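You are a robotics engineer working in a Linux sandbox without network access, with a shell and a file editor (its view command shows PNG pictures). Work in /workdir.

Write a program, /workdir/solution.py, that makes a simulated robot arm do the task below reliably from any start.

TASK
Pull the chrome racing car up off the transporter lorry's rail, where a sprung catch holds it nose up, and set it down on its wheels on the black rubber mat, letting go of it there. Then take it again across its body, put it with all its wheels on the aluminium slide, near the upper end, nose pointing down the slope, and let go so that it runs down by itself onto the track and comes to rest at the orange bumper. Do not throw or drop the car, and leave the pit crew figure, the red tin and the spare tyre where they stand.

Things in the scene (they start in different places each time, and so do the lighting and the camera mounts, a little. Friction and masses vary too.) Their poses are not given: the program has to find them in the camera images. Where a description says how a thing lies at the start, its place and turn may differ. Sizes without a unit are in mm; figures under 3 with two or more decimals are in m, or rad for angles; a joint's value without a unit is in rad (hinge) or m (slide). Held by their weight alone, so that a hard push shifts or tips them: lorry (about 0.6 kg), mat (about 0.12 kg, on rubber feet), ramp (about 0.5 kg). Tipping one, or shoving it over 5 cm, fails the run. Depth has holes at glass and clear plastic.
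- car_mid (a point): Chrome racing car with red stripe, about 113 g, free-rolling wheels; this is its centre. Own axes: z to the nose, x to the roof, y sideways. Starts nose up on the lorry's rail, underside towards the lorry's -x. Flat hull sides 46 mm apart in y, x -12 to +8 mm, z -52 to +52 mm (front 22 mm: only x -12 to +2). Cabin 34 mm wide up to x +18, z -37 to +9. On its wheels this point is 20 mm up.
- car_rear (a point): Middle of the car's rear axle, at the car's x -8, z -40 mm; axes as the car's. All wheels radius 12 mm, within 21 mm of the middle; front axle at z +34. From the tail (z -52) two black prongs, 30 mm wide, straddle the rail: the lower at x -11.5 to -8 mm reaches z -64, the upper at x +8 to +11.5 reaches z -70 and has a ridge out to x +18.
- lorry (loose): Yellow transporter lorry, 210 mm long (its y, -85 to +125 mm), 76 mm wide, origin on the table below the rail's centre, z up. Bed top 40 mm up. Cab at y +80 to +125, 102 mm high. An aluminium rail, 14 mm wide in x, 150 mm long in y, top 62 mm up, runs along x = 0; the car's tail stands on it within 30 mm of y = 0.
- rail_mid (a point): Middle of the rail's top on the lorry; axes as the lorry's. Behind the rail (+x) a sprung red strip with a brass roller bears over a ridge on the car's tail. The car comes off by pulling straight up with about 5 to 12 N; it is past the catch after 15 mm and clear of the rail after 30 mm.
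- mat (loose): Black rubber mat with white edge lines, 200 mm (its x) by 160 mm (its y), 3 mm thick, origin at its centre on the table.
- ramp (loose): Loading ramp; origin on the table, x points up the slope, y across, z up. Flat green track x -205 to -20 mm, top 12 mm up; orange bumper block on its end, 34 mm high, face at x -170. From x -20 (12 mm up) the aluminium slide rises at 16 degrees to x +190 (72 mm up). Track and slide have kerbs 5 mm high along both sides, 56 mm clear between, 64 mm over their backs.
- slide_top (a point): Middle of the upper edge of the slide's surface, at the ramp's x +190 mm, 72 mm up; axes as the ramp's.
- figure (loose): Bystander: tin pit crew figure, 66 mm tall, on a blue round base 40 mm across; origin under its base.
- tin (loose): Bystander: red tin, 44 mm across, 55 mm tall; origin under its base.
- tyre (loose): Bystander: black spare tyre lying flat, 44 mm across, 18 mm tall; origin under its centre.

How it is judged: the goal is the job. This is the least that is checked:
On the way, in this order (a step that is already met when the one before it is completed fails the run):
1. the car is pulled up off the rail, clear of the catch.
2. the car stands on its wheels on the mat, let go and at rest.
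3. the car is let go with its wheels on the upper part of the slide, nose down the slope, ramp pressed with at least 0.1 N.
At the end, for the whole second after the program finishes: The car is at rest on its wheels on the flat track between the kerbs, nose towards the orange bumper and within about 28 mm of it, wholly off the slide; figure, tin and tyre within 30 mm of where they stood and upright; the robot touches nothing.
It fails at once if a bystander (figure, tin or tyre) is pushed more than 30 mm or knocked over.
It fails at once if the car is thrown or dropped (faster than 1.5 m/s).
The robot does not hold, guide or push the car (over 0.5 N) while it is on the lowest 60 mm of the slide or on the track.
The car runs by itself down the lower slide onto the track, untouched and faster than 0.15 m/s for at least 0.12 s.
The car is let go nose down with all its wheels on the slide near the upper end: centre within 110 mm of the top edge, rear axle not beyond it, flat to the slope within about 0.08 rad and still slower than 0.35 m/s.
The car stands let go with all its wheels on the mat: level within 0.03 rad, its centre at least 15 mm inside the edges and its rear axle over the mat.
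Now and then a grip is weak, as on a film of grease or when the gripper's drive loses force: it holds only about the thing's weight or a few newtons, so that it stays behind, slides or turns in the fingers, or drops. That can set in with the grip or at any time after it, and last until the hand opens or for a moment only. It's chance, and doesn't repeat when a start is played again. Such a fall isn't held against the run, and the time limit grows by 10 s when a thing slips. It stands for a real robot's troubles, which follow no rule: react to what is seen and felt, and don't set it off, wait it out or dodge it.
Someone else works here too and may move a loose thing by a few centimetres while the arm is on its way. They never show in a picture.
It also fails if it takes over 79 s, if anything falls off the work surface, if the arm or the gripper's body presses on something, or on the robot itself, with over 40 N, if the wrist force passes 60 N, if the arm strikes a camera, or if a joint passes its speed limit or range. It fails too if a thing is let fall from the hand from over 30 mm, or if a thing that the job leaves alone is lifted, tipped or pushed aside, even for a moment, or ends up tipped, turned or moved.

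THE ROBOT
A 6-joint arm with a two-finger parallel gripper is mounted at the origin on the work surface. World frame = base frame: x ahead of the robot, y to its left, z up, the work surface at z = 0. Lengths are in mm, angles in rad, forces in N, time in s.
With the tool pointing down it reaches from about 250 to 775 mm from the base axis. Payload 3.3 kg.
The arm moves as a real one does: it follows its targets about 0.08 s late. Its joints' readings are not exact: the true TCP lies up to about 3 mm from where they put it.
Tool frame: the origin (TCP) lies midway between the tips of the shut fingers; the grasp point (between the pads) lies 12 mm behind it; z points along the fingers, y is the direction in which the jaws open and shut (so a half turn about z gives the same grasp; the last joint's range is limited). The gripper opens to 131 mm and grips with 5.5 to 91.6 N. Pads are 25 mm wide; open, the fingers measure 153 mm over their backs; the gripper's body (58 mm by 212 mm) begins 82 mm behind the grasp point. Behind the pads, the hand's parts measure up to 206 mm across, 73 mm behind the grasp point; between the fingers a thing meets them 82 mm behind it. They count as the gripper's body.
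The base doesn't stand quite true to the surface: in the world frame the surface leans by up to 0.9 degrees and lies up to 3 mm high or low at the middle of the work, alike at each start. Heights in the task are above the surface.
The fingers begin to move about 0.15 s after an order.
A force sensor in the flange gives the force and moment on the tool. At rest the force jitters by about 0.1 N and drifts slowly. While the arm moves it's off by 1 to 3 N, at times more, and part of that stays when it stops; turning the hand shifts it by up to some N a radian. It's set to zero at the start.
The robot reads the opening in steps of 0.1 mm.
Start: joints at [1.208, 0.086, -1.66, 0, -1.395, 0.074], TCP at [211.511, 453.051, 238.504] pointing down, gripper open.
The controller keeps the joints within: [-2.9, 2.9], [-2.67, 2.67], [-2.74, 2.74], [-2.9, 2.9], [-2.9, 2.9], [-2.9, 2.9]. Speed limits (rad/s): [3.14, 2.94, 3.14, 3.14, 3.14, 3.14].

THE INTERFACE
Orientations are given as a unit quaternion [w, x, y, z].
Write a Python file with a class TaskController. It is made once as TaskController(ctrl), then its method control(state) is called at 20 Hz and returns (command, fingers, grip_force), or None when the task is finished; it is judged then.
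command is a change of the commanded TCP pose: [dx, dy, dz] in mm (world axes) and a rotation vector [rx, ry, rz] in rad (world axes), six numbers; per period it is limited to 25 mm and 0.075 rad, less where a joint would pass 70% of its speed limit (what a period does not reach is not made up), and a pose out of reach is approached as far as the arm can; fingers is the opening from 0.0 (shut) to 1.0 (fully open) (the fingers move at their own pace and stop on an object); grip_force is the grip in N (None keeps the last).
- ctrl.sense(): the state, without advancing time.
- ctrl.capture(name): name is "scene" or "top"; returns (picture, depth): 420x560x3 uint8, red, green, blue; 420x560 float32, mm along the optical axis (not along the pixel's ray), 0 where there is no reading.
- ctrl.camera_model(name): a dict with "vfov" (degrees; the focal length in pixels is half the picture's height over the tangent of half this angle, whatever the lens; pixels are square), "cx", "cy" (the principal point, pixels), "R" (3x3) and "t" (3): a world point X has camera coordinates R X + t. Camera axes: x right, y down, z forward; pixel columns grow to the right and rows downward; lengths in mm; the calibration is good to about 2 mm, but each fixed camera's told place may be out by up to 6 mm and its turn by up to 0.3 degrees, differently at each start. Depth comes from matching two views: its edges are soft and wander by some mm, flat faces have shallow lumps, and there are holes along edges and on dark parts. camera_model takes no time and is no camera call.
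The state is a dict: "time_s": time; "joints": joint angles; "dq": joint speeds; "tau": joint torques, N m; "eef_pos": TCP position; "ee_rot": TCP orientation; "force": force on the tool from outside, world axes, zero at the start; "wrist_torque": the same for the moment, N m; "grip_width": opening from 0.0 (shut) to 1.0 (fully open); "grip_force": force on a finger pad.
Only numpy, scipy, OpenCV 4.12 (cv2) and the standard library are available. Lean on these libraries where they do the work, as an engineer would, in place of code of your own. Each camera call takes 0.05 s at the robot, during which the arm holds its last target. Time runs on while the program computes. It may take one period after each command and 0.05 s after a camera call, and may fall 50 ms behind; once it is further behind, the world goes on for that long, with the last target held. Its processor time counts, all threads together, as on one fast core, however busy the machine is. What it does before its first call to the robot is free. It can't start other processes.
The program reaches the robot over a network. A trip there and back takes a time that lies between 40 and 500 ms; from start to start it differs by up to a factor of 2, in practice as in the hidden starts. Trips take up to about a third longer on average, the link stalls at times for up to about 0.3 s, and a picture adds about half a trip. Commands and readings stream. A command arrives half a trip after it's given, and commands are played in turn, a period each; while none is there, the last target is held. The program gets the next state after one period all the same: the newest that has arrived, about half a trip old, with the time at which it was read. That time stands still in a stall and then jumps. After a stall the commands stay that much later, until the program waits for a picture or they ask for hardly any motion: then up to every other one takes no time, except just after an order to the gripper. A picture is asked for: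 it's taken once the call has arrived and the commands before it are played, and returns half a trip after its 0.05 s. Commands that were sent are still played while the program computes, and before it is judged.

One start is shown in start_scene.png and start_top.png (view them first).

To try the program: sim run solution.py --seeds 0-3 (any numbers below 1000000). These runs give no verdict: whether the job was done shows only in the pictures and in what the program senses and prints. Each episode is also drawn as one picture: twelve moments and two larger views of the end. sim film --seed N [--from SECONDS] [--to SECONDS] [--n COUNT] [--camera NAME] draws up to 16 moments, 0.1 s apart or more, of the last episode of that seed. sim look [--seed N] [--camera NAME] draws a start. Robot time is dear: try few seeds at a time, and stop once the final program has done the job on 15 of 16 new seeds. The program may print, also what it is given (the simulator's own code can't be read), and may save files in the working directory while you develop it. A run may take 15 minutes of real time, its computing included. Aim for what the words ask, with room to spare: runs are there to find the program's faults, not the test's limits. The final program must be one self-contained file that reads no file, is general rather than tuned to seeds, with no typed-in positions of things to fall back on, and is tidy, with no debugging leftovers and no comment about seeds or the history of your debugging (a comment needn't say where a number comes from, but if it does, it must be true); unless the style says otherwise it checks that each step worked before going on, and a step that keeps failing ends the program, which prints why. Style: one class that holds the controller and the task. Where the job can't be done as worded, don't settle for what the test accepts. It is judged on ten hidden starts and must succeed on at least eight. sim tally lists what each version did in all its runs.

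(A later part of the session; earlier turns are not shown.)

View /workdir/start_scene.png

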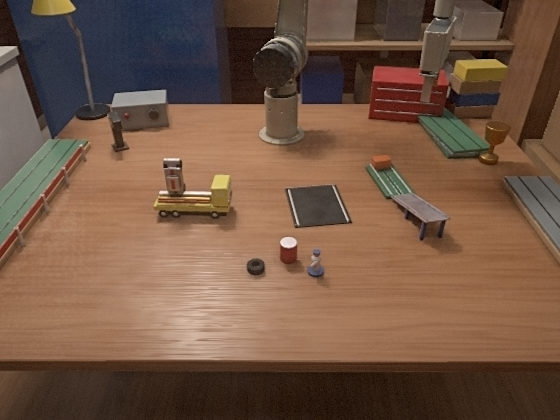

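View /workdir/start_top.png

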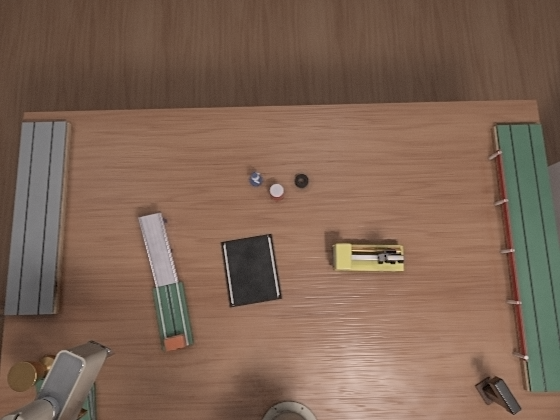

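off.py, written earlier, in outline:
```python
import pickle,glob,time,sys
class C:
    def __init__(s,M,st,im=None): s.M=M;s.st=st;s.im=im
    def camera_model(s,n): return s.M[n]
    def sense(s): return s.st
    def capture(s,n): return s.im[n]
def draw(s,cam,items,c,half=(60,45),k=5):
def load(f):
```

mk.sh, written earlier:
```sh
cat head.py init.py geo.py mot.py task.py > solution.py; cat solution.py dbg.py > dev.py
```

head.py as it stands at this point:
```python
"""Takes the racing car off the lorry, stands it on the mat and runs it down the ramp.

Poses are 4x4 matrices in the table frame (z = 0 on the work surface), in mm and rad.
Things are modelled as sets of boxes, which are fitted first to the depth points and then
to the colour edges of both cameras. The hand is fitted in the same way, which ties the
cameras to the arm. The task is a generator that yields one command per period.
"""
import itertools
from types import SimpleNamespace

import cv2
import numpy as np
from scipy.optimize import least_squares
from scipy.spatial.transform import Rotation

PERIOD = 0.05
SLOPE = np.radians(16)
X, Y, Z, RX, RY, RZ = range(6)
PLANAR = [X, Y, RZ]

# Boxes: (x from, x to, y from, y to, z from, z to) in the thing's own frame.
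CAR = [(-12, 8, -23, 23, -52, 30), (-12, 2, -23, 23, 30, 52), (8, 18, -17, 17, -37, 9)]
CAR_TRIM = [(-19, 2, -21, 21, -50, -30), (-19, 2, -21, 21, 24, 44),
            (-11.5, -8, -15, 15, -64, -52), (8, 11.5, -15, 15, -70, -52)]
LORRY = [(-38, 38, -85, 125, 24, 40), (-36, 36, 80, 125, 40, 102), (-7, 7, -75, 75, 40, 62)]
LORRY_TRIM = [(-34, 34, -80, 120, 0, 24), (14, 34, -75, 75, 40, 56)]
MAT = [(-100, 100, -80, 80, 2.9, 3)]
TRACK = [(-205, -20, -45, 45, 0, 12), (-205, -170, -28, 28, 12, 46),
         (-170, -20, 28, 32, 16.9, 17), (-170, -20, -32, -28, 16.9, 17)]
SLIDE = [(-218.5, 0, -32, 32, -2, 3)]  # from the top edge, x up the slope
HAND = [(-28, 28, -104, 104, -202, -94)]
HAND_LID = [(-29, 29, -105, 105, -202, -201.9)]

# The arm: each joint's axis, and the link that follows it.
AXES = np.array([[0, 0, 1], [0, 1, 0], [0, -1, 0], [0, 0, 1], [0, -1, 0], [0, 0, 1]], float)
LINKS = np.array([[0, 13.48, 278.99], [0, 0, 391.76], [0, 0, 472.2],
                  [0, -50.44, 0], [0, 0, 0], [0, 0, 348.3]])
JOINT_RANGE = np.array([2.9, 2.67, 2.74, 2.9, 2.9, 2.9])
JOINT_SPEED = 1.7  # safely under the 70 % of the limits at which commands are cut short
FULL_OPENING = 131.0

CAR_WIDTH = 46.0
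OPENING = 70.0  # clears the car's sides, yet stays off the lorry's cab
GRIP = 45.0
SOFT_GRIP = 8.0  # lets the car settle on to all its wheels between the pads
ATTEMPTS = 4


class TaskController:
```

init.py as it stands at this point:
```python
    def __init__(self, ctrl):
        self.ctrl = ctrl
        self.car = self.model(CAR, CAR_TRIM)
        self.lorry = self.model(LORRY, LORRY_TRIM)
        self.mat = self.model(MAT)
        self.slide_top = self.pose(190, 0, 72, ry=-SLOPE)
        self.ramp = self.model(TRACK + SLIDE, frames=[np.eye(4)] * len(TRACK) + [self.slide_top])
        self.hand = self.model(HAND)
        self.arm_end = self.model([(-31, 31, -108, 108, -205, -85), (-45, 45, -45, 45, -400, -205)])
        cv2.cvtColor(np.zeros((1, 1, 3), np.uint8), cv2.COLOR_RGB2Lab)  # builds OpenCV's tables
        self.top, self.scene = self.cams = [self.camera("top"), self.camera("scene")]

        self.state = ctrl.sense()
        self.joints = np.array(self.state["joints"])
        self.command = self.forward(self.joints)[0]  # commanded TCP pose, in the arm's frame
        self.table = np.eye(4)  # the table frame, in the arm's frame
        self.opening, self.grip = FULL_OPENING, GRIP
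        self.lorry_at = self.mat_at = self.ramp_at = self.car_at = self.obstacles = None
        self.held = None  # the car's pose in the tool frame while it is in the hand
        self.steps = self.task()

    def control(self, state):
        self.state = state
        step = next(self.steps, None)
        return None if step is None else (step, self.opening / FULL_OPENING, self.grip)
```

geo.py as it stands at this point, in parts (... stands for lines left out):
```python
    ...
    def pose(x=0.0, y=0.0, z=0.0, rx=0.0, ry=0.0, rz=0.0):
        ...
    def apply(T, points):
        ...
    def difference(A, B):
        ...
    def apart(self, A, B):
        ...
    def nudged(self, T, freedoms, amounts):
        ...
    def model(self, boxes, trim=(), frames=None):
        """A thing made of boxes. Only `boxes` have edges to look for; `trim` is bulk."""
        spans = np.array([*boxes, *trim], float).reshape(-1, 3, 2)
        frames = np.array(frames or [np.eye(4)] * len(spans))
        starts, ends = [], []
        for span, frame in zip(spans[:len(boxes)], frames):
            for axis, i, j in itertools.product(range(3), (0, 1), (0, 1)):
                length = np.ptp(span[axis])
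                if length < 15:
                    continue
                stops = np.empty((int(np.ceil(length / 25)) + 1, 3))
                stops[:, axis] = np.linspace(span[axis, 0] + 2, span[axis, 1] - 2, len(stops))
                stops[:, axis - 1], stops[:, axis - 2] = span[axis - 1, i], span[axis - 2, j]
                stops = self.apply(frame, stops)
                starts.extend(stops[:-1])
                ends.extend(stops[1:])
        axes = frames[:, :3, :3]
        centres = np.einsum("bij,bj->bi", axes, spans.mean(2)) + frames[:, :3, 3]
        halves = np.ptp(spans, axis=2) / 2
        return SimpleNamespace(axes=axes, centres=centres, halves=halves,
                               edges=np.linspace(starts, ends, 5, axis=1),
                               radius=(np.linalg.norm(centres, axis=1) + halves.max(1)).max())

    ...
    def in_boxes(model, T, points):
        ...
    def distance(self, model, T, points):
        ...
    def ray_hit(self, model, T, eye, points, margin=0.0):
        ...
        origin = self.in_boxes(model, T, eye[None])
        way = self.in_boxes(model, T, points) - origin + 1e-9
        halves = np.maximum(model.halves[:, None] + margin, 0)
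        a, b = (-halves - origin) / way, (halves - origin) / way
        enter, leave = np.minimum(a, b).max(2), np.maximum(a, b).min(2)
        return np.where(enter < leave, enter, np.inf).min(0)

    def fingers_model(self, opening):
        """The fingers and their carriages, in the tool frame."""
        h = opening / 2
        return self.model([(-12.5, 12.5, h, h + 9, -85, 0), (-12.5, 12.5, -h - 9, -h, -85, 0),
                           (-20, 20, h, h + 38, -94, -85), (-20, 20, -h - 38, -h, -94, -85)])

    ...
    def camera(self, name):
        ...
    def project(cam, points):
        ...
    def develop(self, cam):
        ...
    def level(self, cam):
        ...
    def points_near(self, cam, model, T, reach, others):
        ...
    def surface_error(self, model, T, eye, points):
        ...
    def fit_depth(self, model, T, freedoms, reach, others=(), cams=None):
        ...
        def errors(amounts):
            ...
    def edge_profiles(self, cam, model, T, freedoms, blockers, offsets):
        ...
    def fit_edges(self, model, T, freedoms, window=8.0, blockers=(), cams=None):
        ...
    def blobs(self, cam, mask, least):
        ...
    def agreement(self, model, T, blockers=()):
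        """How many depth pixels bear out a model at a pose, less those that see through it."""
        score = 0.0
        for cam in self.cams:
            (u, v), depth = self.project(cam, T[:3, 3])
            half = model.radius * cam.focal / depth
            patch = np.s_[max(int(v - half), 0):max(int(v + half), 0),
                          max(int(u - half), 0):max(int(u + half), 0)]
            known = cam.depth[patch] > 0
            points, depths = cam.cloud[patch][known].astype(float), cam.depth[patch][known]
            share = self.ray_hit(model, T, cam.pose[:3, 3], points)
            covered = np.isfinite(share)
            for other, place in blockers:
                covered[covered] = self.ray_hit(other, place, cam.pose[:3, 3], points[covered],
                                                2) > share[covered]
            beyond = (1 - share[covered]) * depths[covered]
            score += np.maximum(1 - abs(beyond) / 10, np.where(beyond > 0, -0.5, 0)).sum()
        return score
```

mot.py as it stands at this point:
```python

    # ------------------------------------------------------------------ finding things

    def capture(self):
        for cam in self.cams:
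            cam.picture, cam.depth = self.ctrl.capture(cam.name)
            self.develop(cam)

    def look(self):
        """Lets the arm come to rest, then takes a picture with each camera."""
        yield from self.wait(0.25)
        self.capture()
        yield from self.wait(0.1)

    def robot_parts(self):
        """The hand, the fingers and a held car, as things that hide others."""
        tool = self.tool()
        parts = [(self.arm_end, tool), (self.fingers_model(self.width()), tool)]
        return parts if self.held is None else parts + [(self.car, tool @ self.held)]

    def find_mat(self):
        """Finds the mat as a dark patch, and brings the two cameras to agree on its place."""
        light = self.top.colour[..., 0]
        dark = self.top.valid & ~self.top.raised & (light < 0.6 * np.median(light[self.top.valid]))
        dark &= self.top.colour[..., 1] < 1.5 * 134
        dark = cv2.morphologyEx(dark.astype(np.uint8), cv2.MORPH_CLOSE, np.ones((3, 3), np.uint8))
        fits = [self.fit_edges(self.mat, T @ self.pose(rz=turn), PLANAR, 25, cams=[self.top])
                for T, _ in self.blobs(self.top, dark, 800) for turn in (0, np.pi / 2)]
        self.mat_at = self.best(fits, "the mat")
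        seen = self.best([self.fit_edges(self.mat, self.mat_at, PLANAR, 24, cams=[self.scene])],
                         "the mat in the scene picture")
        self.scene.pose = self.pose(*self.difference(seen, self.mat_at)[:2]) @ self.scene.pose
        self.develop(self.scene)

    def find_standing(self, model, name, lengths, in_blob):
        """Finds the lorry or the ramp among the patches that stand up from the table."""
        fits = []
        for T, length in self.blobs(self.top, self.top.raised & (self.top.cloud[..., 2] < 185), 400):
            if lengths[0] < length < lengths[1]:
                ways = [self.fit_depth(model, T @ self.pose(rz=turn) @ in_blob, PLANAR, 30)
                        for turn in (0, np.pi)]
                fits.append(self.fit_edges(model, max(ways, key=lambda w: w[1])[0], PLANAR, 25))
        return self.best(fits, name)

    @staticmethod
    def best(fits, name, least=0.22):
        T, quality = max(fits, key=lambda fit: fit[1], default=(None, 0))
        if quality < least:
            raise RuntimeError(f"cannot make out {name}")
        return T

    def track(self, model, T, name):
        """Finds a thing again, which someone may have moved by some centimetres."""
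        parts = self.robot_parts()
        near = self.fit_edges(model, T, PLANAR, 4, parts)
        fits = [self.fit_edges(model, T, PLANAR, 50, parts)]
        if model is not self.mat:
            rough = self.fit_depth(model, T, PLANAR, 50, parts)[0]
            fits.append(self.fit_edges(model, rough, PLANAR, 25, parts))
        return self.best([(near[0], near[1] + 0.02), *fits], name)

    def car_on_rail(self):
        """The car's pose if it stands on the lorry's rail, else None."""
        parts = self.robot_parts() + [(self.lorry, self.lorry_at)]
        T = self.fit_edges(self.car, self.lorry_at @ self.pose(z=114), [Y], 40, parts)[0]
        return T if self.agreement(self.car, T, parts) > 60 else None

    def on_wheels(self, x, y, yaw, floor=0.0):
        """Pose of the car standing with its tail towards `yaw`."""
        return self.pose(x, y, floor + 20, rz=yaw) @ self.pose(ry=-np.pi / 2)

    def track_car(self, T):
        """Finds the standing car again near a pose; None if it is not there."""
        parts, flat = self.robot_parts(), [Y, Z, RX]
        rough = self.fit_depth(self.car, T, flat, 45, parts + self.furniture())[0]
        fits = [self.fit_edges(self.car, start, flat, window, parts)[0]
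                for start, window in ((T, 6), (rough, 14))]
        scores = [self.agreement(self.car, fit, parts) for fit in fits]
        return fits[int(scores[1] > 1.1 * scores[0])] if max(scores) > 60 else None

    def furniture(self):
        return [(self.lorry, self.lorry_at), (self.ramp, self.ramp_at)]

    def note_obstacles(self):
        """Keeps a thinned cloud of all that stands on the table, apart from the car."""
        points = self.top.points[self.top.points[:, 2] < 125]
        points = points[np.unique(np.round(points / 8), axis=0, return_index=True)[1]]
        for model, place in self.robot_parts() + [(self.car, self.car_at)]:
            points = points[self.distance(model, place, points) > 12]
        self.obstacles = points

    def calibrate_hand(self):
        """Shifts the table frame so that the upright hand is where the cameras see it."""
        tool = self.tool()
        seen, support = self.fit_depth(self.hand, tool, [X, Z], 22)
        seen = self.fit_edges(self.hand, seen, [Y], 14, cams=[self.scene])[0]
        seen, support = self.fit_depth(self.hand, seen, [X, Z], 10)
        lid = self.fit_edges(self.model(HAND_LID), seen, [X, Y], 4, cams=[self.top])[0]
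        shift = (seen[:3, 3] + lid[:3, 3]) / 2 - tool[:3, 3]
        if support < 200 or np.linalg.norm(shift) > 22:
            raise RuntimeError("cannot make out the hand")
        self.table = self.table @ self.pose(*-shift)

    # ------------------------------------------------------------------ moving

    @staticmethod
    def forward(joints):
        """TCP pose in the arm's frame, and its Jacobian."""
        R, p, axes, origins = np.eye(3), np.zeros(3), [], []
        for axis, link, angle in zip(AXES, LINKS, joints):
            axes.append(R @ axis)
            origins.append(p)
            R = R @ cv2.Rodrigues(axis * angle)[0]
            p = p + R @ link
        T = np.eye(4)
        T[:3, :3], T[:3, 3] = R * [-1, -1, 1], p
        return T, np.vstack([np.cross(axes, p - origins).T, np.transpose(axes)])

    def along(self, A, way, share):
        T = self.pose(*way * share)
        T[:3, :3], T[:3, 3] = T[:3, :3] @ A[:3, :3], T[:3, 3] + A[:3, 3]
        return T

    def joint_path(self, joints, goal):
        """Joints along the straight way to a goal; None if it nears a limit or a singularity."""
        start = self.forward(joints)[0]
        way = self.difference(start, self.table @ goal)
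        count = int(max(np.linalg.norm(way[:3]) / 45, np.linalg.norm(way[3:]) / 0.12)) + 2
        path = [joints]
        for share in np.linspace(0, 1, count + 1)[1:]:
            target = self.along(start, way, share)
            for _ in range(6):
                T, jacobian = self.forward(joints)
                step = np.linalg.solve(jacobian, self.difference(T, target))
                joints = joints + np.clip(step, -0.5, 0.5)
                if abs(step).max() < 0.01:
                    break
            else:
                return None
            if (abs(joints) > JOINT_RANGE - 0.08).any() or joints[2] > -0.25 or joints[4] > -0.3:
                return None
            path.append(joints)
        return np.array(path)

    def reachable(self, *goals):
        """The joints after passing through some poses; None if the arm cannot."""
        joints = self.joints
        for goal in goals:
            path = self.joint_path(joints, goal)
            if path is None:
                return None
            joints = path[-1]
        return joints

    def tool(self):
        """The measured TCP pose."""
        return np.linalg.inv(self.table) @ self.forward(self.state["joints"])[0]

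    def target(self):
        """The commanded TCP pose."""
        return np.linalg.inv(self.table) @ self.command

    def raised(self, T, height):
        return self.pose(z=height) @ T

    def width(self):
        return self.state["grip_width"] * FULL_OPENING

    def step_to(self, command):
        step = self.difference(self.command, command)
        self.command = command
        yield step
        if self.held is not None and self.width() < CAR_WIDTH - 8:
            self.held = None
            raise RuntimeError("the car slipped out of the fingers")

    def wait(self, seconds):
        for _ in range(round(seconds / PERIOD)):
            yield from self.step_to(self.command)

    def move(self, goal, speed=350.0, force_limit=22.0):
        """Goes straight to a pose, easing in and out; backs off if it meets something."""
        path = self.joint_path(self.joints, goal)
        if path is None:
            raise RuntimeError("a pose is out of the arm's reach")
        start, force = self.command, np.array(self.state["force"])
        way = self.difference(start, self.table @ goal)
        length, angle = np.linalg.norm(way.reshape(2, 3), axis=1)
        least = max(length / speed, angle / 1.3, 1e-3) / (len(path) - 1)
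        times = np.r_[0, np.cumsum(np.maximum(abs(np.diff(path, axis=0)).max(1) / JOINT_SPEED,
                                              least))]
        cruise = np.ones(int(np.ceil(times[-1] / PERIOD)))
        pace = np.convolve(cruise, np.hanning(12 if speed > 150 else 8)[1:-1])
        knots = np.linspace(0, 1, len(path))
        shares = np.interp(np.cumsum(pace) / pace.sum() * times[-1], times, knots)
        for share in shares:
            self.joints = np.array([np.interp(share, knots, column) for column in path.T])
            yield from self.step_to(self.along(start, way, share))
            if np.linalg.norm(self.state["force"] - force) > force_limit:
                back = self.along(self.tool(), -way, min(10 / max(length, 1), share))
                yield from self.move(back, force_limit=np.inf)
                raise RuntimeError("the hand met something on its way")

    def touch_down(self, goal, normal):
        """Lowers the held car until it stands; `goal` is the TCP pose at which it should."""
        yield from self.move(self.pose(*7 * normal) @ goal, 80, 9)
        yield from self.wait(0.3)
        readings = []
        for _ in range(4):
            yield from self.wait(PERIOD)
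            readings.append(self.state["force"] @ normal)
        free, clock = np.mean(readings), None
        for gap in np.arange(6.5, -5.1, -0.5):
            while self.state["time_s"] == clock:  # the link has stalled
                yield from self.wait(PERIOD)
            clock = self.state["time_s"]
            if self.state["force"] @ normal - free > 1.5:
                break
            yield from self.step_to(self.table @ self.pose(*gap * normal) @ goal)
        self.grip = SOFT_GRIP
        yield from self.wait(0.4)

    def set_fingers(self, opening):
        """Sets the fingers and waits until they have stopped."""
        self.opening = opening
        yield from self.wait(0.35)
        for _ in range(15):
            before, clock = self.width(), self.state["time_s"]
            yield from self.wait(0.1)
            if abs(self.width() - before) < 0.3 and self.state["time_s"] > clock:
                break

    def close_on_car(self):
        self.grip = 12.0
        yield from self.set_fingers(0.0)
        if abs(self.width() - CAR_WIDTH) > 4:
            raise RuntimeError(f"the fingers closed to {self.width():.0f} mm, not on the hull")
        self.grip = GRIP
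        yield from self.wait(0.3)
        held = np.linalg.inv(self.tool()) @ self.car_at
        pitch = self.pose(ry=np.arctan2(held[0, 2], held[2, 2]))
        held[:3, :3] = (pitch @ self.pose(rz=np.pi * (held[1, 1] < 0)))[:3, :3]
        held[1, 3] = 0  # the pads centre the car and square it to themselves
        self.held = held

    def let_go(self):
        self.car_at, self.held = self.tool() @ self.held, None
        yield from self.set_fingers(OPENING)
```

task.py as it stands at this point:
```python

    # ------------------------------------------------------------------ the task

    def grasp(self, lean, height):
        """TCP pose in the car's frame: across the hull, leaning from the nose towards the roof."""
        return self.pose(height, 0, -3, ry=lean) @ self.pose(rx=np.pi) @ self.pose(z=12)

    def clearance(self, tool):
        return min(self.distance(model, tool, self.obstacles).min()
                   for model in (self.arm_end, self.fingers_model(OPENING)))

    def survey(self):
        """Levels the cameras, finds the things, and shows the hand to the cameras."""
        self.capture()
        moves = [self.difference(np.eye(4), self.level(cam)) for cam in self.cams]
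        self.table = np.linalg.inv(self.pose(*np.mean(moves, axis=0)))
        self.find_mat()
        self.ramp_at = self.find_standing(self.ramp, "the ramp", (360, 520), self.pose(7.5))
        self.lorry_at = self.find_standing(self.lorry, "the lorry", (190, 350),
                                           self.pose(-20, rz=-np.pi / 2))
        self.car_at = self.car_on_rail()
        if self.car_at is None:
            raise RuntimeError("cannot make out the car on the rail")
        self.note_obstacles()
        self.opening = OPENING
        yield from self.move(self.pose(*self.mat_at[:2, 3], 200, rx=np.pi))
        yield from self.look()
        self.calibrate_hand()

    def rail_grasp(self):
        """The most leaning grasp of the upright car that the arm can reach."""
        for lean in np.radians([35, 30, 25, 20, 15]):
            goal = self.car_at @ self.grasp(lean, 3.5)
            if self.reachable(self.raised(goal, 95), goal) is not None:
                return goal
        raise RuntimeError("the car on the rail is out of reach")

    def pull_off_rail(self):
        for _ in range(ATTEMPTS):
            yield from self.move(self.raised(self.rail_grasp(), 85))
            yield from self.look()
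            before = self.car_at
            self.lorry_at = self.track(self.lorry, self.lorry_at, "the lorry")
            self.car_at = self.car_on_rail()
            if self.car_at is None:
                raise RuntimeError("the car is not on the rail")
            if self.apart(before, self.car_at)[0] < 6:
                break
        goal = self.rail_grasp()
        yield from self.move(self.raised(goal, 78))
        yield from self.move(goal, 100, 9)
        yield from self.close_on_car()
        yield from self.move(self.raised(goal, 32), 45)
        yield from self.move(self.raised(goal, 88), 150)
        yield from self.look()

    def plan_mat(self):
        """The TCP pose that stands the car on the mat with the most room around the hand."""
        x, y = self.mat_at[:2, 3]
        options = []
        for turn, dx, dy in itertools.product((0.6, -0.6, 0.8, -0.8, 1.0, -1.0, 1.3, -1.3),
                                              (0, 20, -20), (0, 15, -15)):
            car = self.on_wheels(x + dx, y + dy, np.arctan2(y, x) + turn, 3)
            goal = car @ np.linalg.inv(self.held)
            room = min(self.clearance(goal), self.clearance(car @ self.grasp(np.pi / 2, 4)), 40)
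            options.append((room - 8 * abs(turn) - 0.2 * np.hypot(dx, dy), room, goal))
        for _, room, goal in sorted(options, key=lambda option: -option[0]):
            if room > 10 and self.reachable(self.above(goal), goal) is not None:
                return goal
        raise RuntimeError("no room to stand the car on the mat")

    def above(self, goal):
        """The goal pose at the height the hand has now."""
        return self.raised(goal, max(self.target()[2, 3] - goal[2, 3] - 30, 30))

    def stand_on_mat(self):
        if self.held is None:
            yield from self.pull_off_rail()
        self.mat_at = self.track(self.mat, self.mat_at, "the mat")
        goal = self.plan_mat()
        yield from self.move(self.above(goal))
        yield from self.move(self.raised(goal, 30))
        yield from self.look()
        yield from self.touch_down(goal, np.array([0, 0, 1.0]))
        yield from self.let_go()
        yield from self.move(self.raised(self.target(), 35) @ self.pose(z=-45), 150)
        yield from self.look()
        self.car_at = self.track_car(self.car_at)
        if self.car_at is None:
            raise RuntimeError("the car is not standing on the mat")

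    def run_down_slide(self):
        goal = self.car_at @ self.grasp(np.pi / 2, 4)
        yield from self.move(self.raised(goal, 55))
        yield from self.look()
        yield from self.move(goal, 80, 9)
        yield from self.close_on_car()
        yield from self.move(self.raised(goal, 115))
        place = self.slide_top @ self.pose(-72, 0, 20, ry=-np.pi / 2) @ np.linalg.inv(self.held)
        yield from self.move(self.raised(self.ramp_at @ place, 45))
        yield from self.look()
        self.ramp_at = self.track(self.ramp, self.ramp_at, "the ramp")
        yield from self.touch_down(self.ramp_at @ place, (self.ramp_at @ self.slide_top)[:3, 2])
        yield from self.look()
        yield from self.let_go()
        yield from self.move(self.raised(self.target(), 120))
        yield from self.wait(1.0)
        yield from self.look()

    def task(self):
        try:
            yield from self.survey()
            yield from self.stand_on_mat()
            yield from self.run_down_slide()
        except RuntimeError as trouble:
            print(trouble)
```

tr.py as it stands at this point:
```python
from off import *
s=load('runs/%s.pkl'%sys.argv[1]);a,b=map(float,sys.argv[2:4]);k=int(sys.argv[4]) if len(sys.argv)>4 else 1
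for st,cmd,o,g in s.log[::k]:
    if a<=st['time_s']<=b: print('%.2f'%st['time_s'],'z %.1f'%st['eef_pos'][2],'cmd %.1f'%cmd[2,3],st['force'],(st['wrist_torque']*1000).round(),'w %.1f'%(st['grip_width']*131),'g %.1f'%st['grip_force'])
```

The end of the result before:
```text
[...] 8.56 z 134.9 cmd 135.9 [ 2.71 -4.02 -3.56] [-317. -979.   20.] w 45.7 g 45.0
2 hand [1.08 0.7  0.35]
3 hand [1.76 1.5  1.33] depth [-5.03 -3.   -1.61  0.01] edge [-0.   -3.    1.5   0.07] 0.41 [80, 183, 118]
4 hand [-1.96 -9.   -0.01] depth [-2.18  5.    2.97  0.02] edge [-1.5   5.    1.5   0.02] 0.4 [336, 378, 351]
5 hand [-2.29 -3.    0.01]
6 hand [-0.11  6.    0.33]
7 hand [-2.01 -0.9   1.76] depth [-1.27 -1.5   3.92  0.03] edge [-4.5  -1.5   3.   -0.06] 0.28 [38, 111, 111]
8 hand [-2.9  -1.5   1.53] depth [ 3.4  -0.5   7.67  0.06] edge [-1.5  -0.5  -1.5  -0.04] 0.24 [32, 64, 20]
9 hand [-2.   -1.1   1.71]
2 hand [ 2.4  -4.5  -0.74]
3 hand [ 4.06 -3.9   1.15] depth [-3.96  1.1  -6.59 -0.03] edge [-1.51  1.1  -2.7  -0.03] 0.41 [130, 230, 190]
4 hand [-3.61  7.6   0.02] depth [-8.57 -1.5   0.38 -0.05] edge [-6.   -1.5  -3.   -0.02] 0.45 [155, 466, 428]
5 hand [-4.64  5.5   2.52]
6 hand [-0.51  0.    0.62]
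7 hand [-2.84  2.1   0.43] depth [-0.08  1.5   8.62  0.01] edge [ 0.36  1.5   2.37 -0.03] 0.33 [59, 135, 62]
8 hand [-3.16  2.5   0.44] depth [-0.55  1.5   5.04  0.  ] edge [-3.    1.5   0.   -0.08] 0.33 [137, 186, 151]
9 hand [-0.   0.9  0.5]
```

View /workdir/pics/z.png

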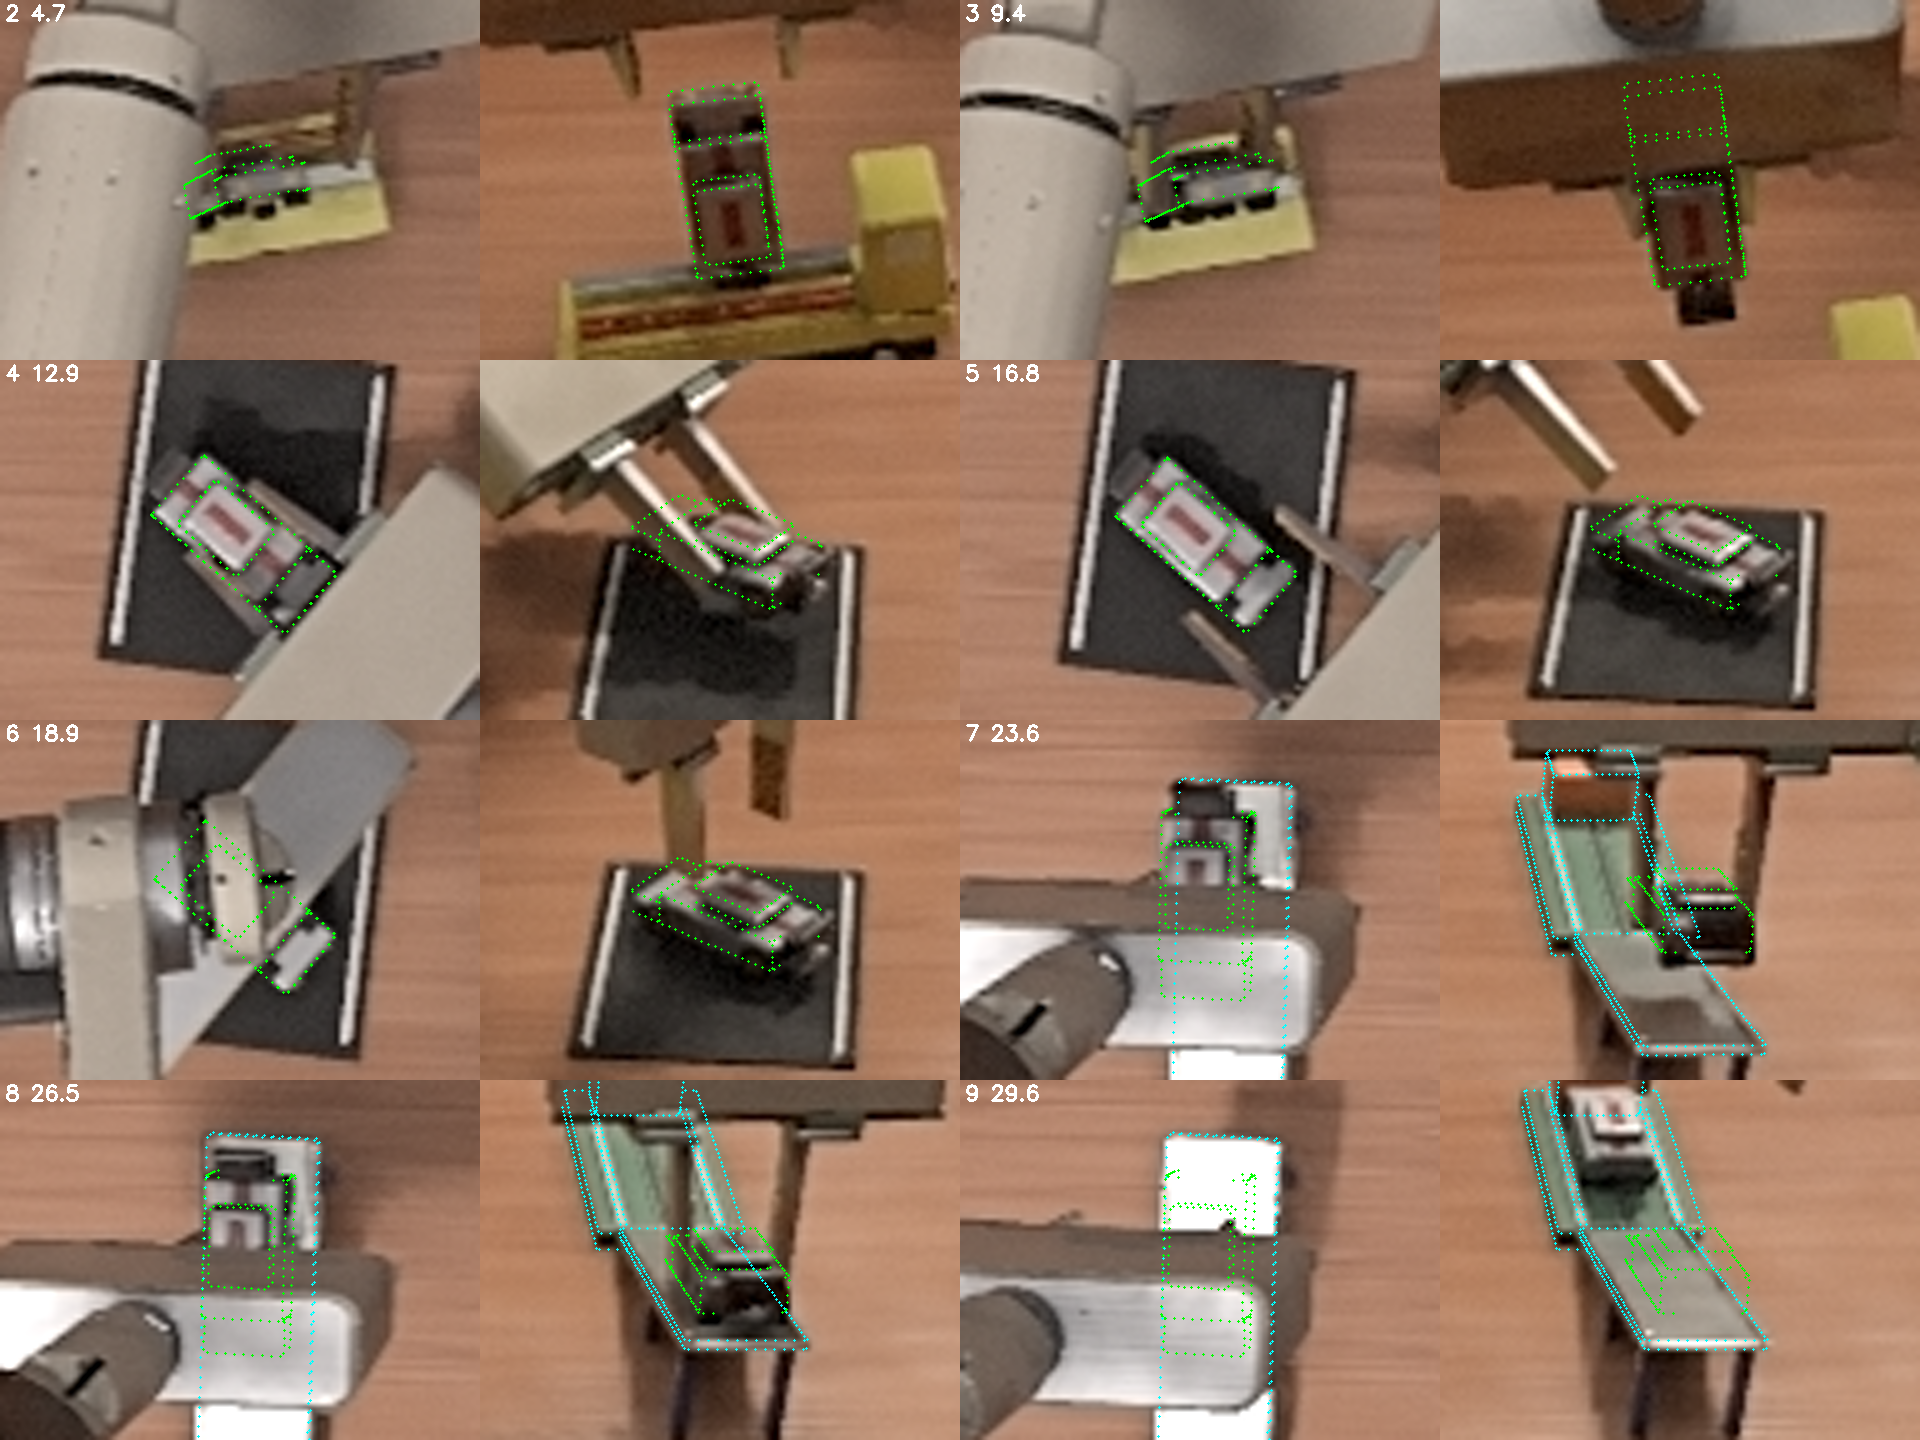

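```bash
cd /workdir; export OMP_NUM_THREADS=1 OPENBLAS_NUM_THREADS=1; python3 - <<'E'
s=open('head.py').read()
s=s.replace("-202, -94","-205.5, -94").replace("-202, -201.9","-205.5, -205.4")
a=s.index("CAR = [");b=s.index("LORRY = [")
s=s[:a]+'''CAR = [(-12, 8, -23, 23, -52, 30), (-12, 2, -23, 23, 30, 52), (8, 18, -17, 17, -37, 9),
       (8, 11.5, -15, 15, -70, -52), (18, 18.1, -5, 5, -29, 1)]
CAR_TRIM = [(-19, 2, -21, 21, -50, -30), (-19, 2, -21, 21, 24, 44), (-11.5, -8, -15, 15, -64, -52)]
'''+s[b:]
s=s.replace("HAND_LID =","ARM_END = [(-31, 31, -108, 108, -208, -92), (-45, 45, -45, 45, -400, -208)]\nHAND_LID =")
s=s.replace("PLANAR = [X, Y, RZ]\n","PLANAR = [X, Y, RZ]\nON_FLOOR = [Y, Z, RX]  # the freedoms of a car on its wheels or its roof\nIN_PADS = [X, Z, RY]  # the freedoms of a car between the pads\nUP = np.array([0.0, 0.0, 1.0])\n")
s=s.replace("ATTEMPTS = 4","HOVER = 25.0  # height from which the car is lowered by feel\nATTEMPTS = 4")
open('head.py','w').write(s)

s=open('init.py').read()
s=s.replace("self.model([(-31, 31, -108, 108, -205, -85), (-45, 45, -45, 45, -400, -205)])","self.model(ARM_END)")
s=s.replace("self.car_at = self.obstacles = None","self.car_at = None\n        self.bystanders = np.zeros((0, 3))  # points on all else that stands on the table")
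s=s.replace("        self.table = np.eye(4)","        self.home = self.command\n        self.table = np.eye(4)")
open('init.py','w').write(s)

s=open('geo.py').read()
s=s.replace('"""How many depth pixels bear out a model at a pose, less those that see through it."""\n        score = 0.0','"""How well the depth pixels bear out a model at a pose: up to 1, about 0 if not at all."""\n        score, count = 0.0, 60')
s=s.replace("-0.5, 0)).sum()\n        return score","-0.5, 0)).sum()\n            count += (beyond > -60).sum()\n        return score / count")
s=s.replace('''        return SimpleNamespace(axes=axes, centres=centres, halves=halves,
                               edges=np.linspace(starts, ends, 5, axis=1),
''','''        signs = np.array(list(itertools.product((-1, 1), repeat=3)))
        corners = centres[:, None] + (signs * halves[:, None]) @ axes.transpose(0, 2, 1)
        return SimpleNamespace(axes=axes, centres=centres, halves=halves,
                               corners=corners.reshape(-1, 3),
                               edges=np.linspace(starts, ends, 5, axis=1),
''')
s=s.replace("    def fingers_model","""    def lowest(self, model, T):
        \"\"\"A model's lowest corner.\"\"\"
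        corners = self.apply(T, model.corners)
        return corners[np.argmin(corners[:, 2])]

    def fingers_model""")
open('geo.py','w').write(s)

s=open('mot.py').read()
a=s.index("    def car_on_rail");b=s.index("    def calibrate_hand")
s=s[:a]+'''    def track_furniture(self):
        self.lorry_at = self.track(self.lorry, self.lorry_at, "the lorry")
        self.ramp_at = self.track(self.ramp, self.ramp_at, "the ramp")

    def furniture(self):
        return [(self.lorry, self.lorry_at), (self.ramp, self.ramp_at)]

    def car_on_rail(self):
        """The car's pose if it stands on the lorry's rail, else None."""
        parts = self.robot_parts() + self.furniture()
        T = self.fit_edges(self.car, self.lorry_at @ self.pose(z=114), [Y], 40, parts)[0]
        return T if self.agreement(self.car, T, parts) > SEEN else None

    def on_wheels(self, x, y, yaw, floor=0.0):
        """Pose of the car standing with its tail towards `yaw`."""
        return self.pose(x, y, floor + 20, rz=yaw) @ self.pose(ry=-np.pi / 2)

    def track_car(self, T):
        """Finds the car again near a pose in which it stood; None if it is not there."""
        parts = self.robot_parts() + self.furniture()
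        rough = self.fit_depth(self.car, T, ON_FLOOR, 55, parts)[0]
        fits = [self.fit_edges(self.car, start, ON_FLOOR, window, parts)[0]
                for start, window in ((T, 4), (rough, 16))]
        scores = [self.agreement(self.car, fit, parts) for fit in fits]
        return fits[int(scores[1] > scores[0] + 0.06)] if max(scores) > SEEN else None

    def find_car(self):
        """Finds the car wherever and however it lies."""
        parts = self.robot_parts() + self.furniture()
        loose = self.top.raised & (self.top.cloud[..., 2] < 185)
        points = self.top.cloud[loose].astype(float)
        loose[loose] = np.all([self.distance(*part, points) > 12 for part in parts], axis=0)
        fits = []
        for patch, length in self.blobs(self.top, loose, 130):
            if length < 75 or np.hypot(*patch[:2, 3]) > 800:
                continue
            x, y = patch[:2, 3]
            floor = 3.0 * (self.distance(self.mat, self.mat_at, patch[None, :3, 3])[0] < 4)
            for turn, (roll, height, freedoms) in itertools.product((0, np.pi), RESTS):
                T = self.on_wheels(x, y, np.arctan2(patch[1, 0], patch[0, 0]) + turn,
                                   floor + height - 20) @ self.pose(rz=roll)
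                T = self.fit_depth(self.car, T, freedoms, 30, parts)[0]
                fits.append(self.rated(T, freedoms, 14, parts))
        fits.sort(key=lambda fit: -fit[1])
        for T, _ in fits[:4]:
            askew = self.fit_depth(self.car, T, [X, Y, Z, RX, RY, RZ], 45, parts)[0]
            askew, score = self.rated(askew, ON_FLOOR, 8, parts)
            if self.apart(T, askew)[1] > 0.2 or askew[2, 3] > T[2, 3] + 7:
                fits.append((askew, score - 0.1))
        return self.best(fits, "the car", SEEN + 0.25)

    def rated(self, T, freedoms, window, parts):
        """Refines a pose of the car by its edges, and rates it by edges and depth together."""
        T, contrast = self.fit_edges(self.car, T, freedoms, window, parts)
        return T, contrast + self.agreement(self.car, T, parts)

    def check_hold(self):
        """Looks whether the car has slid or turned between the pads; True if it has."""
        tool, parts = self.tool(), self.robot_parts()[:2] + self.furniture()
        expected = tool @ self.held
        best, to_beat = self.rated(expected, IN_PADS, 6, parts)
        if self.agreement(self.car, best, parts) > SEEN:
            return False
        pads = tool @ self.pose(z=-12)
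        fits = []
        for turn, slide in itertools.product((0, 0.5, -0.5, 1.0, -1.0, 1.6, -1.6), (0, -35)):
            T = pads @ self.pose(ry=turn) @ self.pose(z=12) @ self.held @ self.pose(z=slide)
            T = self.fit_depth(self.car, T, IN_PADS, 35, parts)[0]
            if self.distance(self.car, T, pads[None, :3, 3])[0] < 14:
                fits.append(self.rated(T, IN_PADS, 8, parts))
        best, score = max(fits, key=lambda fit: fit[1], default=(None, 0))
        if score < to_beat + 0.15 or (self.apart(expected, best) < (8, 0.15)).all():
            return False
        print("the car has slipped between the pads")
        self.held = np.linalg.inv(tool) @ best
        return True

    def note_bystanders(self):
        """Keeps a thinned cloud of all else that stands on the table."""
        points = self.top.points[self.top.points[:, 2] < 125]
        points = points[np.unique(np.round(points / 8), axis=0, return_index=True)[1]]
        for part in self.robot_parts() + self.furniture() + [(self.car, self.car_at)]:
            points = points[self.distance(*part, points) > 14]
        self.bystanders = points

'''+s[b:]
s=s.replace("seen, support = self.fit_depth(self.hand, tool, [X, Z], 22)","seen = self.fit_depth(self.hand, tool, [X, Z], 22)[0]")
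a=s.index("    def touch_down");b=s.index("    def set_fingers")
s=s[:a]+'''    def obstacles(self):
        things = self.furniture() + [(self.car, self.car_at)] * (self.held is None)
        outlines = [self.apply(T, model.edges[:, 1::2].reshape(-1, 3)) for model, T in things]
        return np.vstack([self.bystanders, *outlines])

    def clearance(self, tool, points, fingers, held=None):
        """Least distance of the hand, and a car in it, from some points."""
        points = points[np.linalg.norm(points - tool[:3, 3], axis=1) < 330]
        parts = [(self.arm_end, tool), (fingers, tool)]
        if held is not None:
            parts.append((self.car, tool @ held))
        return min(self.lowest(self.arm_end, tool)[2],
                   *(self.distance(*part, points).min(initial=np.inf) for part in parts))

    def route(self, goal):
        """Poses that lead up, across and down to a goal, as low as is clear; None if none do."""
        start, points, fingers = self.target(), self.obstacles(), self.fingers_model(OPENING)
        room = min(25, *(self.clearance(T, points, fingers, self.held) - 1 for T in (start, goal)))
        x, y = (start[:2, 3] + goal[:2, 3]) / 2
        for detour, lift in itertools.product((False, True), range(0, 180, 25)):
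            height = min(start[2, 3], goal[2, 3]) + lift
            stops = [self.raised(T, max(height - T[2, 3], 0)) for T in (start, goal)]
            if detour:  # by way of an upright hand, which unwinds the wrist
                upright = self.pose(x, y, max(T[2, 3] for T in stops), rz=np.arctan2(y, x))
                stops.insert(1, upright @ self.pose(rx=np.pi))
            passed = (self.along(A, way, share) for A, B in zip(stops, stops[1:])
                      for way in [self.difference(A, B)] for share in np.linspace(0, 1, 13)[1:-1])
            if all(self.clearance(T, points, fingers, self.held) > room
                   and (self.held is None or self.lowest(self.car, T @ self.held)[2] > 15)
                   for T in passed) and self.reachable(*stops, goal) is not None:
                return [*stops, goal]
        return None

    def travel(self, goal):
        stops = self.route(goal)
        if stops is None:
            raise RuntimeError("there is no clear way to go")
        for stop in stops:
            yield from self.move(stop)

    def creep(self, goal, pressed):
        """Inches towards a pose until `pressed()`, slowly near it and not at all in a stall."""
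        start, clock, done = self.command, None, 0.0
        way = self.difference(start, self.table @ goal)
        length = np.linalg.norm(way[:3])
        while done < length and not pressed():
            if self.state["time_s"] != clock:
                done = min(done + np.interp(length - done, (9, 16), (0.35, 0.9)), length)
            clock = self.state["time_s"]
            yield from self.step_to(self.along(start, way, done / length))
        self.joints = np.array(self.state["joints"])

    def touch_down(self, goal, normal):
        """Lowers the held car until it stands; `goal` is the TCP pose at which it should."""
        readings = []
        for _ in range(4):
            yield from self.wait(PERIOD)
            readings.append(self.state["force"] @ normal)

        def load():
            return self.state["force"] @ normal - np.mean(readings)

        deepest = self.pose(*-4 * normal) @ goal
        yield from self.creep(deepest, lambda: load() > 2)
        self.grip = SOFT_GRIP
        yield from self.wait(0.4)
        yield from self.creep(deepest, lambda: load() > 6)
        yield from self.wait(0.25)
        yield from self.move(self.pose(*max(load() - 5, 0) / ARM_STIFFNESS * normal) @ self.target())

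'''+s[b:]
s=s.replace('''        path = self.joint_path(self.joints, goal)
        if path is None:
            raise RuntimeError("a pose''','''        if (self.apart(self.target(), goal) < (0.1, 0.001)).all():
            return
        path = self.joint_path(self.joints, goal)
        if path is None:
            raise RuntimeError("a pose''')
open('mot.py','w').write(s)
s=open('head.py').read()
s=s.replace("FULL_OPENING =","ARM_STIFFNESS = 10.0  # N/mm\nFULL_OPENING =")
s=s.replace("\n# The arm:","""
# How the car can lie on a flat floor: roll, height of its centre, and its freedoms there.
RESTS = [(0, 20, ON_FLOOR), (np.pi, 18, ON_FLOOR), (np.pi / 2, 23, IN_PADS), (-np.pi / 2, 23, IN_PADS)]
SEEN = 0.25  # the depth agreement above which the car counts as seen

# The arm:""")
open('head.py','w').write(s)
E
cat > task.py <<'E'

    # ------------------------------------------------------------------ the task

    def grasp(self, lean):
        """TCP pose in the car's frame: across the hull at the centre of mass.

        The hand comes from the nose at lean 0, and from the roof at a quarter turn.
        """
        depth = 4 if np.sin(lean) > 0 else -1  # keeps the pads off the floor and the kerbs
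        return self.pose(depth, 0, -3, ry=lean) @ self.pose(rx=np.pi) @ self.pose(z=12)

    def survey(self):
        """Levels the cameras, finds the things, and shows the hand to the cameras."""
        self.capture()
        moves = [self.difference(np.eye(4), self.level(cam)) for cam in self.cams]
        self.table = np.linalg.inv(self.pose(*np.mean(moves, axis=0)))
        self.find_mat()
        self.ramp_at = self.find_standing(self.ramp, "the ramp", (360, 520), self.pose(7.5))
        self.lorry_at = self.find_standing(self.lorry, "the lorry", (190, 350),
                                           self.pose(-20, rz=-np.pi / 2))
        self.car_at = self.car_on_rail()
        if self.car_at is None:
            raise RuntimeError("cannot make out the car on the rail")
        self.note_bystanders()
        self.opening = OPENING
        yield from self.travel(self.pose(*self.mat_at[:2, 3], 200, rx=np.pi))
        yield from self.look()
        self.calibrate_hand()

    def is_on_rail(self):
        x, _, z = self.apply(np.linalg.inv(self.lorry_at), self.car_at[:3, 3])
        return abs(x) < 3 and abs(z - 114) < 3 and self.car_at[2, 2] > 0.99

    def choose_grasp(self, rise):
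        """The grasp nearest to the car's roof that is clear and in reach, also `rise` above it."""
        leans = range(35, 10, -5) if self.is_on_rail() else sorted(
            range(-85, 270, 5), key=lambda lean: abs(lean - 90))
        fingers = self.fingers_model(OPENING)
        points = self.obstacles()
        points = points[self.distance(self.car, self.car_at, points) > 0.5]
        for lean, flip in itertools.product(np.radians(leans), (0, np.pi)):
            goal = self.car_at @ self.grasp(lean) @ self.pose(rz=flip)
            if (goal[2, 2] < -0.42 and self.clearance(goal, points, fingers) > 3
                    and self.lowest(fingers, goal)[2] > 2):
                stops = self.route(self.raised(goal, rise))
                if stops and self.reachable(*stops, self.raised(goal, rise + 10), goal) is not None:
                    return lean, flip
        raise RuntimeError("the car cannot be reached where it lies")

    def take_car(self):
        """Goes above the car, looks again, closes on it and lifts it."""
        on_rail = self.is_on_rail()
        rise = 85 if on_rail else 55
        for _ in range(ATTEMPTS):
            lean, flip = self.choose_grasp(rise)
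            grasp = self.grasp(lean) @ self.pose(rz=flip)
            yield from self.travel(self.raised(self.car_at @ grasp, rise))
            yield from self.look()
            if on_rail:
                self.lorry_at = self.track(self.lorry, self.lorry_at, "the lorry")
            seen = self.car_on_rail() if on_rail else self.track_car(self.car_at)
            if seen is None:
                raise RuntimeError("the car is no longer where it was")
            shift, turn = self.apart(self.car_at, seen)
            if on_rail or shift > 4 or turn > 0.08:  # else the earlier, freer view is the better
                self.car_at = seen
            if shift < 8:
                break
        goal = self.car_at @ grasp
        yield from self.move(self.raised(goal, rise - 8))
        yield from self.move(goal, 70, 9)
        yield from self.close_on_car()
        if on_rail:
            yield from self.move(self.raised(goal, 32), 45)
        yield from self.move(self.raised(goal, rise), 150)
        if on_rail:
            yield from self.look()
            self.check_hold()

    def placing(self, car):
        """TCP poses that put the held car at a pose: the hover before it, and the last.

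        Where the hand would have to lie too flat, it comes as near as it may, and the car
        turns the rest of the way between the pads as it is pressed down.
        """
        tool = np.linalg.inv(self.held)
        lean = (np.arctan2(-tool[0, 2], -tool[2, 2]) + np.pi / 2) % (2 * np.pi) - np.pi / 2
        short = np.clip(lean, *np.radians([20, 160])) - lean if not 0.25 < lean < 2.89 else 0.0
        pads = self.pose(*self.apply(tool, -12 * UP))
        goal = pads @ self.pose(ry=short) @ np.linalg.inv(pads) @ tool
        floor = self.pose(z=20) @ self.pose(ry=-np.pi / 2)  # the car's frame, from its floor
        goal = floor @ goal
        goal = self.raised(goal, max(3 - self.lowest(self.fingers_model(CAR_WIDTH), goal)[2], 0))
        corners = self.apply(goal @ self.held, self.car.corners)
        first = np.argmin(corners[:, 2])
        drift = self.apply(floor, self.car.corners[first])[0] - corners[first, 0]
        hover = self.pose(drift, 0, HOVER - min(corners[first, 2], 0)) @ goal
        return [car @ np.linalg.inv(floor) @ T for T in (hover, goal)]

    def choose_spot(self):
        """A pose for the car, in the mat's frame, that leaves the hand room now and after."""
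        x, y = self.mat_at[:2, 3]
        from_tail = np.linalg.inv(self.held)[2, 2] > 0.3
        points, fingers = self.obstacles(), self.fingers_model(OPENING)
        hover_goal = self.placing(np.eye(4))
        options = []
        for turn, (dx, dy) in itertools.product(
                (0.6, -0.6, 0.8, -0.8, 1.0, -1.0, 1.3, -1.3),
                ((0, 0), (20, 0), (-20, 0), (0, 15), (0, -15), (20, 15), (20, -15))):
            car = self.on_wheels(x + dx, y + dy, np.arctan2(y, x) + turn + np.pi * from_tail, 3)
            room = min(40, *(self.clearance(car @ T, points, fingers)
                             for T in (hover_goal[1], self.grasp(np.pi / 2))))
            options.append((room - 8 * abs(turn) - 0.3 * np.hypot(dx, dy), room, car))
        for _, room, car in sorted(options, key=lambda option: -option[0]):
            hover, goal = (car @ T for T in hover_goal)
            if room > 10 and self.solvable(hover, goal):
                return np.linalg.inv(self.mat_at) @ car
        raise RuntimeError("no room to stand the car on the mat")

    def solvable(self, hover, goal):
        stops = self.route(hover)
        return stops is not None and self.reachable(*stops, goal) is not None

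    def stand_on_mat(self):
        if self.held is None:
            yield from self.take_car()
        self.grip = GRIP
        for _ in range(ATTEMPTS):
            spot = self.choose_spot()
            hover, goal = self.placing(self.mat_at @ spot)
            yield from self.travel(hover)
            yield from self.look()
            before, self.mat_at = self.mat_at, self.track(self.mat, self.mat_at, "the mat")
            if not self.check_hold() and self.apart(before, self.mat_at)[0] < 12:
                break
        else:
            raise RuntimeError("the car or the mat keeps moving")
        yield from self.touch_down(goal, UP)
        yield from self.let_go()
        yield from self.move(self.raised(self.target(), 35) @ self.pose(z=-45), 150)
        yield from self.look()
        self.mat_at = self.track(self.mat, self.mat_at, "the mat")
        standing = self.mat_at @ spot
        standing[:2, 3] = self.car_at[:2, 3]
        seen = self.track_car(standing)
        if seen is None or (abs(self.apply(np.linalg.inv(self.mat_at) @ seen, WHEELS)[:, :2])
                            > (97, 77)).any():
            raise RuntimeError("the car is not standing on the mat")
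        self.car_at = seen

    def run_down_slide(self):
        if self.held is None:
            yield from self.take_car()
        self.grip = GRIP
        spot = self.slide_top @ self.pose(-72, 0, 20, ry=-np.pi / 2)
        for _ in range(ATTEMPTS):
            hover, goal = self.placing(self.ramp_at @ spot)
            yield from self.travel(hover)
            yield from self.look()
            before, self.ramp_at = self.ramp_at, self.track(self.ramp, self.ramp_at, "the ramp")
            if not self.check_hold() and self.apart(before @ spot, self.ramp_at @ spot)[0] < 5:
                break
        else:
            raise RuntimeError("the car or the ramp keeps moving")
        hover, goal = self.placing(self.ramp_at @ spot)
        yield from self.move(hover)
        yield from self.wait(0.2)
        yield from self.touch_down(goal, (self.ramp_at @ self.slide_top)[:3, 2])
        yield from self.look()
        before, self.ramp_at = self.ramp_at, self.track(self.ramp, self.ramp_at, "the ramp")
        if abs((np.linalg.inv(self.ramp_at) @ before @ spot)[1, 3]) > 4:
            raise RuntimeError("the ramp has moved under the car")
        yield from self.let_go()
        yield from self.move(self.raised(self.target(), 60), 150)
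        yield from self.stand_aside()
        seen = self.track_car(self.ramp_at @ self.on_wheels(-115, 0, 0, 12))
        if seen is None:
            raise RuntimeError("the car did not reach the bumper")
        self.car_at = seen
        gap = (np.linalg.inv(self.ramp_at) @ seen)[0, 3] - 52 + 170
        if gap > 28:
            raise RuntimeError(f"the car stopped {gap:.0f} mm short of the bumper")
        print(f"done: the car stands {max(gap, 0):.0f} mm from the bumper")

    def stand_aside(self):
        """Takes the empty hand out of the cameras' way, to the nearer side, and looks."""
        x, y, z = self.home[:3, 3]
        y = np.copysign(y, self.command[1, 3])
        yield from self.move(self.raised(self.target(), max(200 - self.target()[2, 3], 0)))
        yield from self.travel(self.pose(x, y, z, rz=np.arctan2(y, x)) @ self.pose(rx=np.pi))
        yield from self.look()

    def recover(self):
        """After a failed step: lifts a car that is still held, or else finds it anew."""
        if self.held is not None:
            self.grip = GRIP
            yield from self.wait(0.3)
            yield from self.move(self.raised(self.target(), HOVER), 100)
            yield from self.look()
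            self.track_furniture()
            self.check_hold()
            return
        yield from self.set_fingers(OPENING)
        yield from self.stand_aside()
        self.track_furniture()
        self.mat_at = self.track(self.mat, self.mat_at, "the mat")
        on_rail = self.car_on_rail()
        self.car_at = self.find_car() if on_rail is None else on_rail
        self.note_bystanders()

    def out_of_bounds(self):
        """Whether the car is on the track or the lower slide, where it must not be touched."""
        x, y, _ = self.apply(np.linalg.inv(self.ramp_at), self.car_at[:3, 3])
        return self.held is None and -205 < x < 45 and abs(y) < 35

    def task(self):
        try:
            yield from self.survey()
        except RuntimeError as trouble:
            print(f"stopped: {trouble}")
            return
        for step in (self.stand_on_mat, self.run_down_slide):
            for attempt in range(ATTEMPTS):
                try:
                    if attempt:
                        yield from self.recover()
                        if self.out_of_bounds():
                            print("stopped: the car is on the track, where it must be left alone")
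                            return
                    yield from step()
                    break
                except RuntimeError as trouble:
                    print(f"{step.__name__}: {trouble}")
            else:
                print(f"stopped: {step.__name__} failed {ATTEMPTS} times")
                return
E
sed -i 's/^LORRY = \[/WHEELS = np.array([(-20, y, z) for y in (-21, 21) for z in (-40, 34)], float)\nLORRY = [/' head.py
sh mk.sh
cat > t4.py <<'E'
from off import *
for tag in sys.argv[1:]:
  s=load('runs/%s.pkl'%tag)
  for i in range(1,len(s.shots)):
    at(s,i)
    if i==1: s.calibrate_hand();tb=s.table;print(s.apply(tb,np.array([500.,0,0])));continue
    dz=s.shots[i]['table'];s.table=tb
    parts=s.robot_parts()[:2]+s.furniture();t=time.process_time()
    if s.held is not None:
        if i in(3,): s.held=s.pose(*(np.linalg.inv(s.tool())[:3,:3]@[0,0,3.5]))@s.held
        T=s.tool()@s.held;B,r=s.rated(T,IN_PADS,6,parts);print(i,'held',round(s.agreement(s.car,T,parts),2),round(s.agreement(s.car,B,parts),2),round(r,2),(np.linalg.inv(T)@B)[:3,3],s.apart(T,B)[1].round(2),s.check_hold(),round(time.process_time()-t,2))
        h=s.held
        for dz,p in((15,0),(40,0),(0,.35),(0,-.35),(0,.8),(20,-.8)):
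            s.held=h@s.pose(z=dz,ry=p);t=time.process_time();a=s.agreement(s.car,s.rated(s.tool()@s.held,IN_PADS,6,parts)[0],parts);r=s.check_hold();print('     ',dz,p,round(a,2),r,s.apart(h,s.held),round(time.process_time()-t,2))
    elif i==2: print(i,'rail',s.agreement(s.car,s.car_on_rail(),parts))
    elif i in(5,6):
        T=s.car_at.copy();T[2,3]=23;B=s.track_car(T);print(i,'mat',s.agreement(s.car,B,parts),(np.linalg.inv(T)@B)[:3,3],[s.apart(B,s.track_car(T@s.pose(0,y,z,r)))for y,z,r in((30,0,0),(0,35,.1),(-20,-25,-.2))])
        t=time.process_time();F=s.find_car();print('   find',s.apart(B,F),time.process_time()-t)
    else:
        T=s.ramp_at@s.on_wheels(-115,0,0,12);B=s.track_car(T);print(i,'end',None if B is None else (np.linalg.inv(s.ramp_at)@B)[:3,3])
E
python3 t4.py 629988 632021 | grep -v slipped
```

```text
[498.49  -1.11   3.76]
Traceback (most recent call last):
  File "/workdir/t4.py", line 15, in <module>
    elif i==2: print(i,'rail',s.agreement(s.car,s.car_on_rail(),parts))
                              ~~~~~~~~~~~^^^^^^^^^^^^^^^^^^^^^^^^^^^^^
  File "<string>", line 324, in agreement
TypeError: 'NoneType' object is not subscriptable
```

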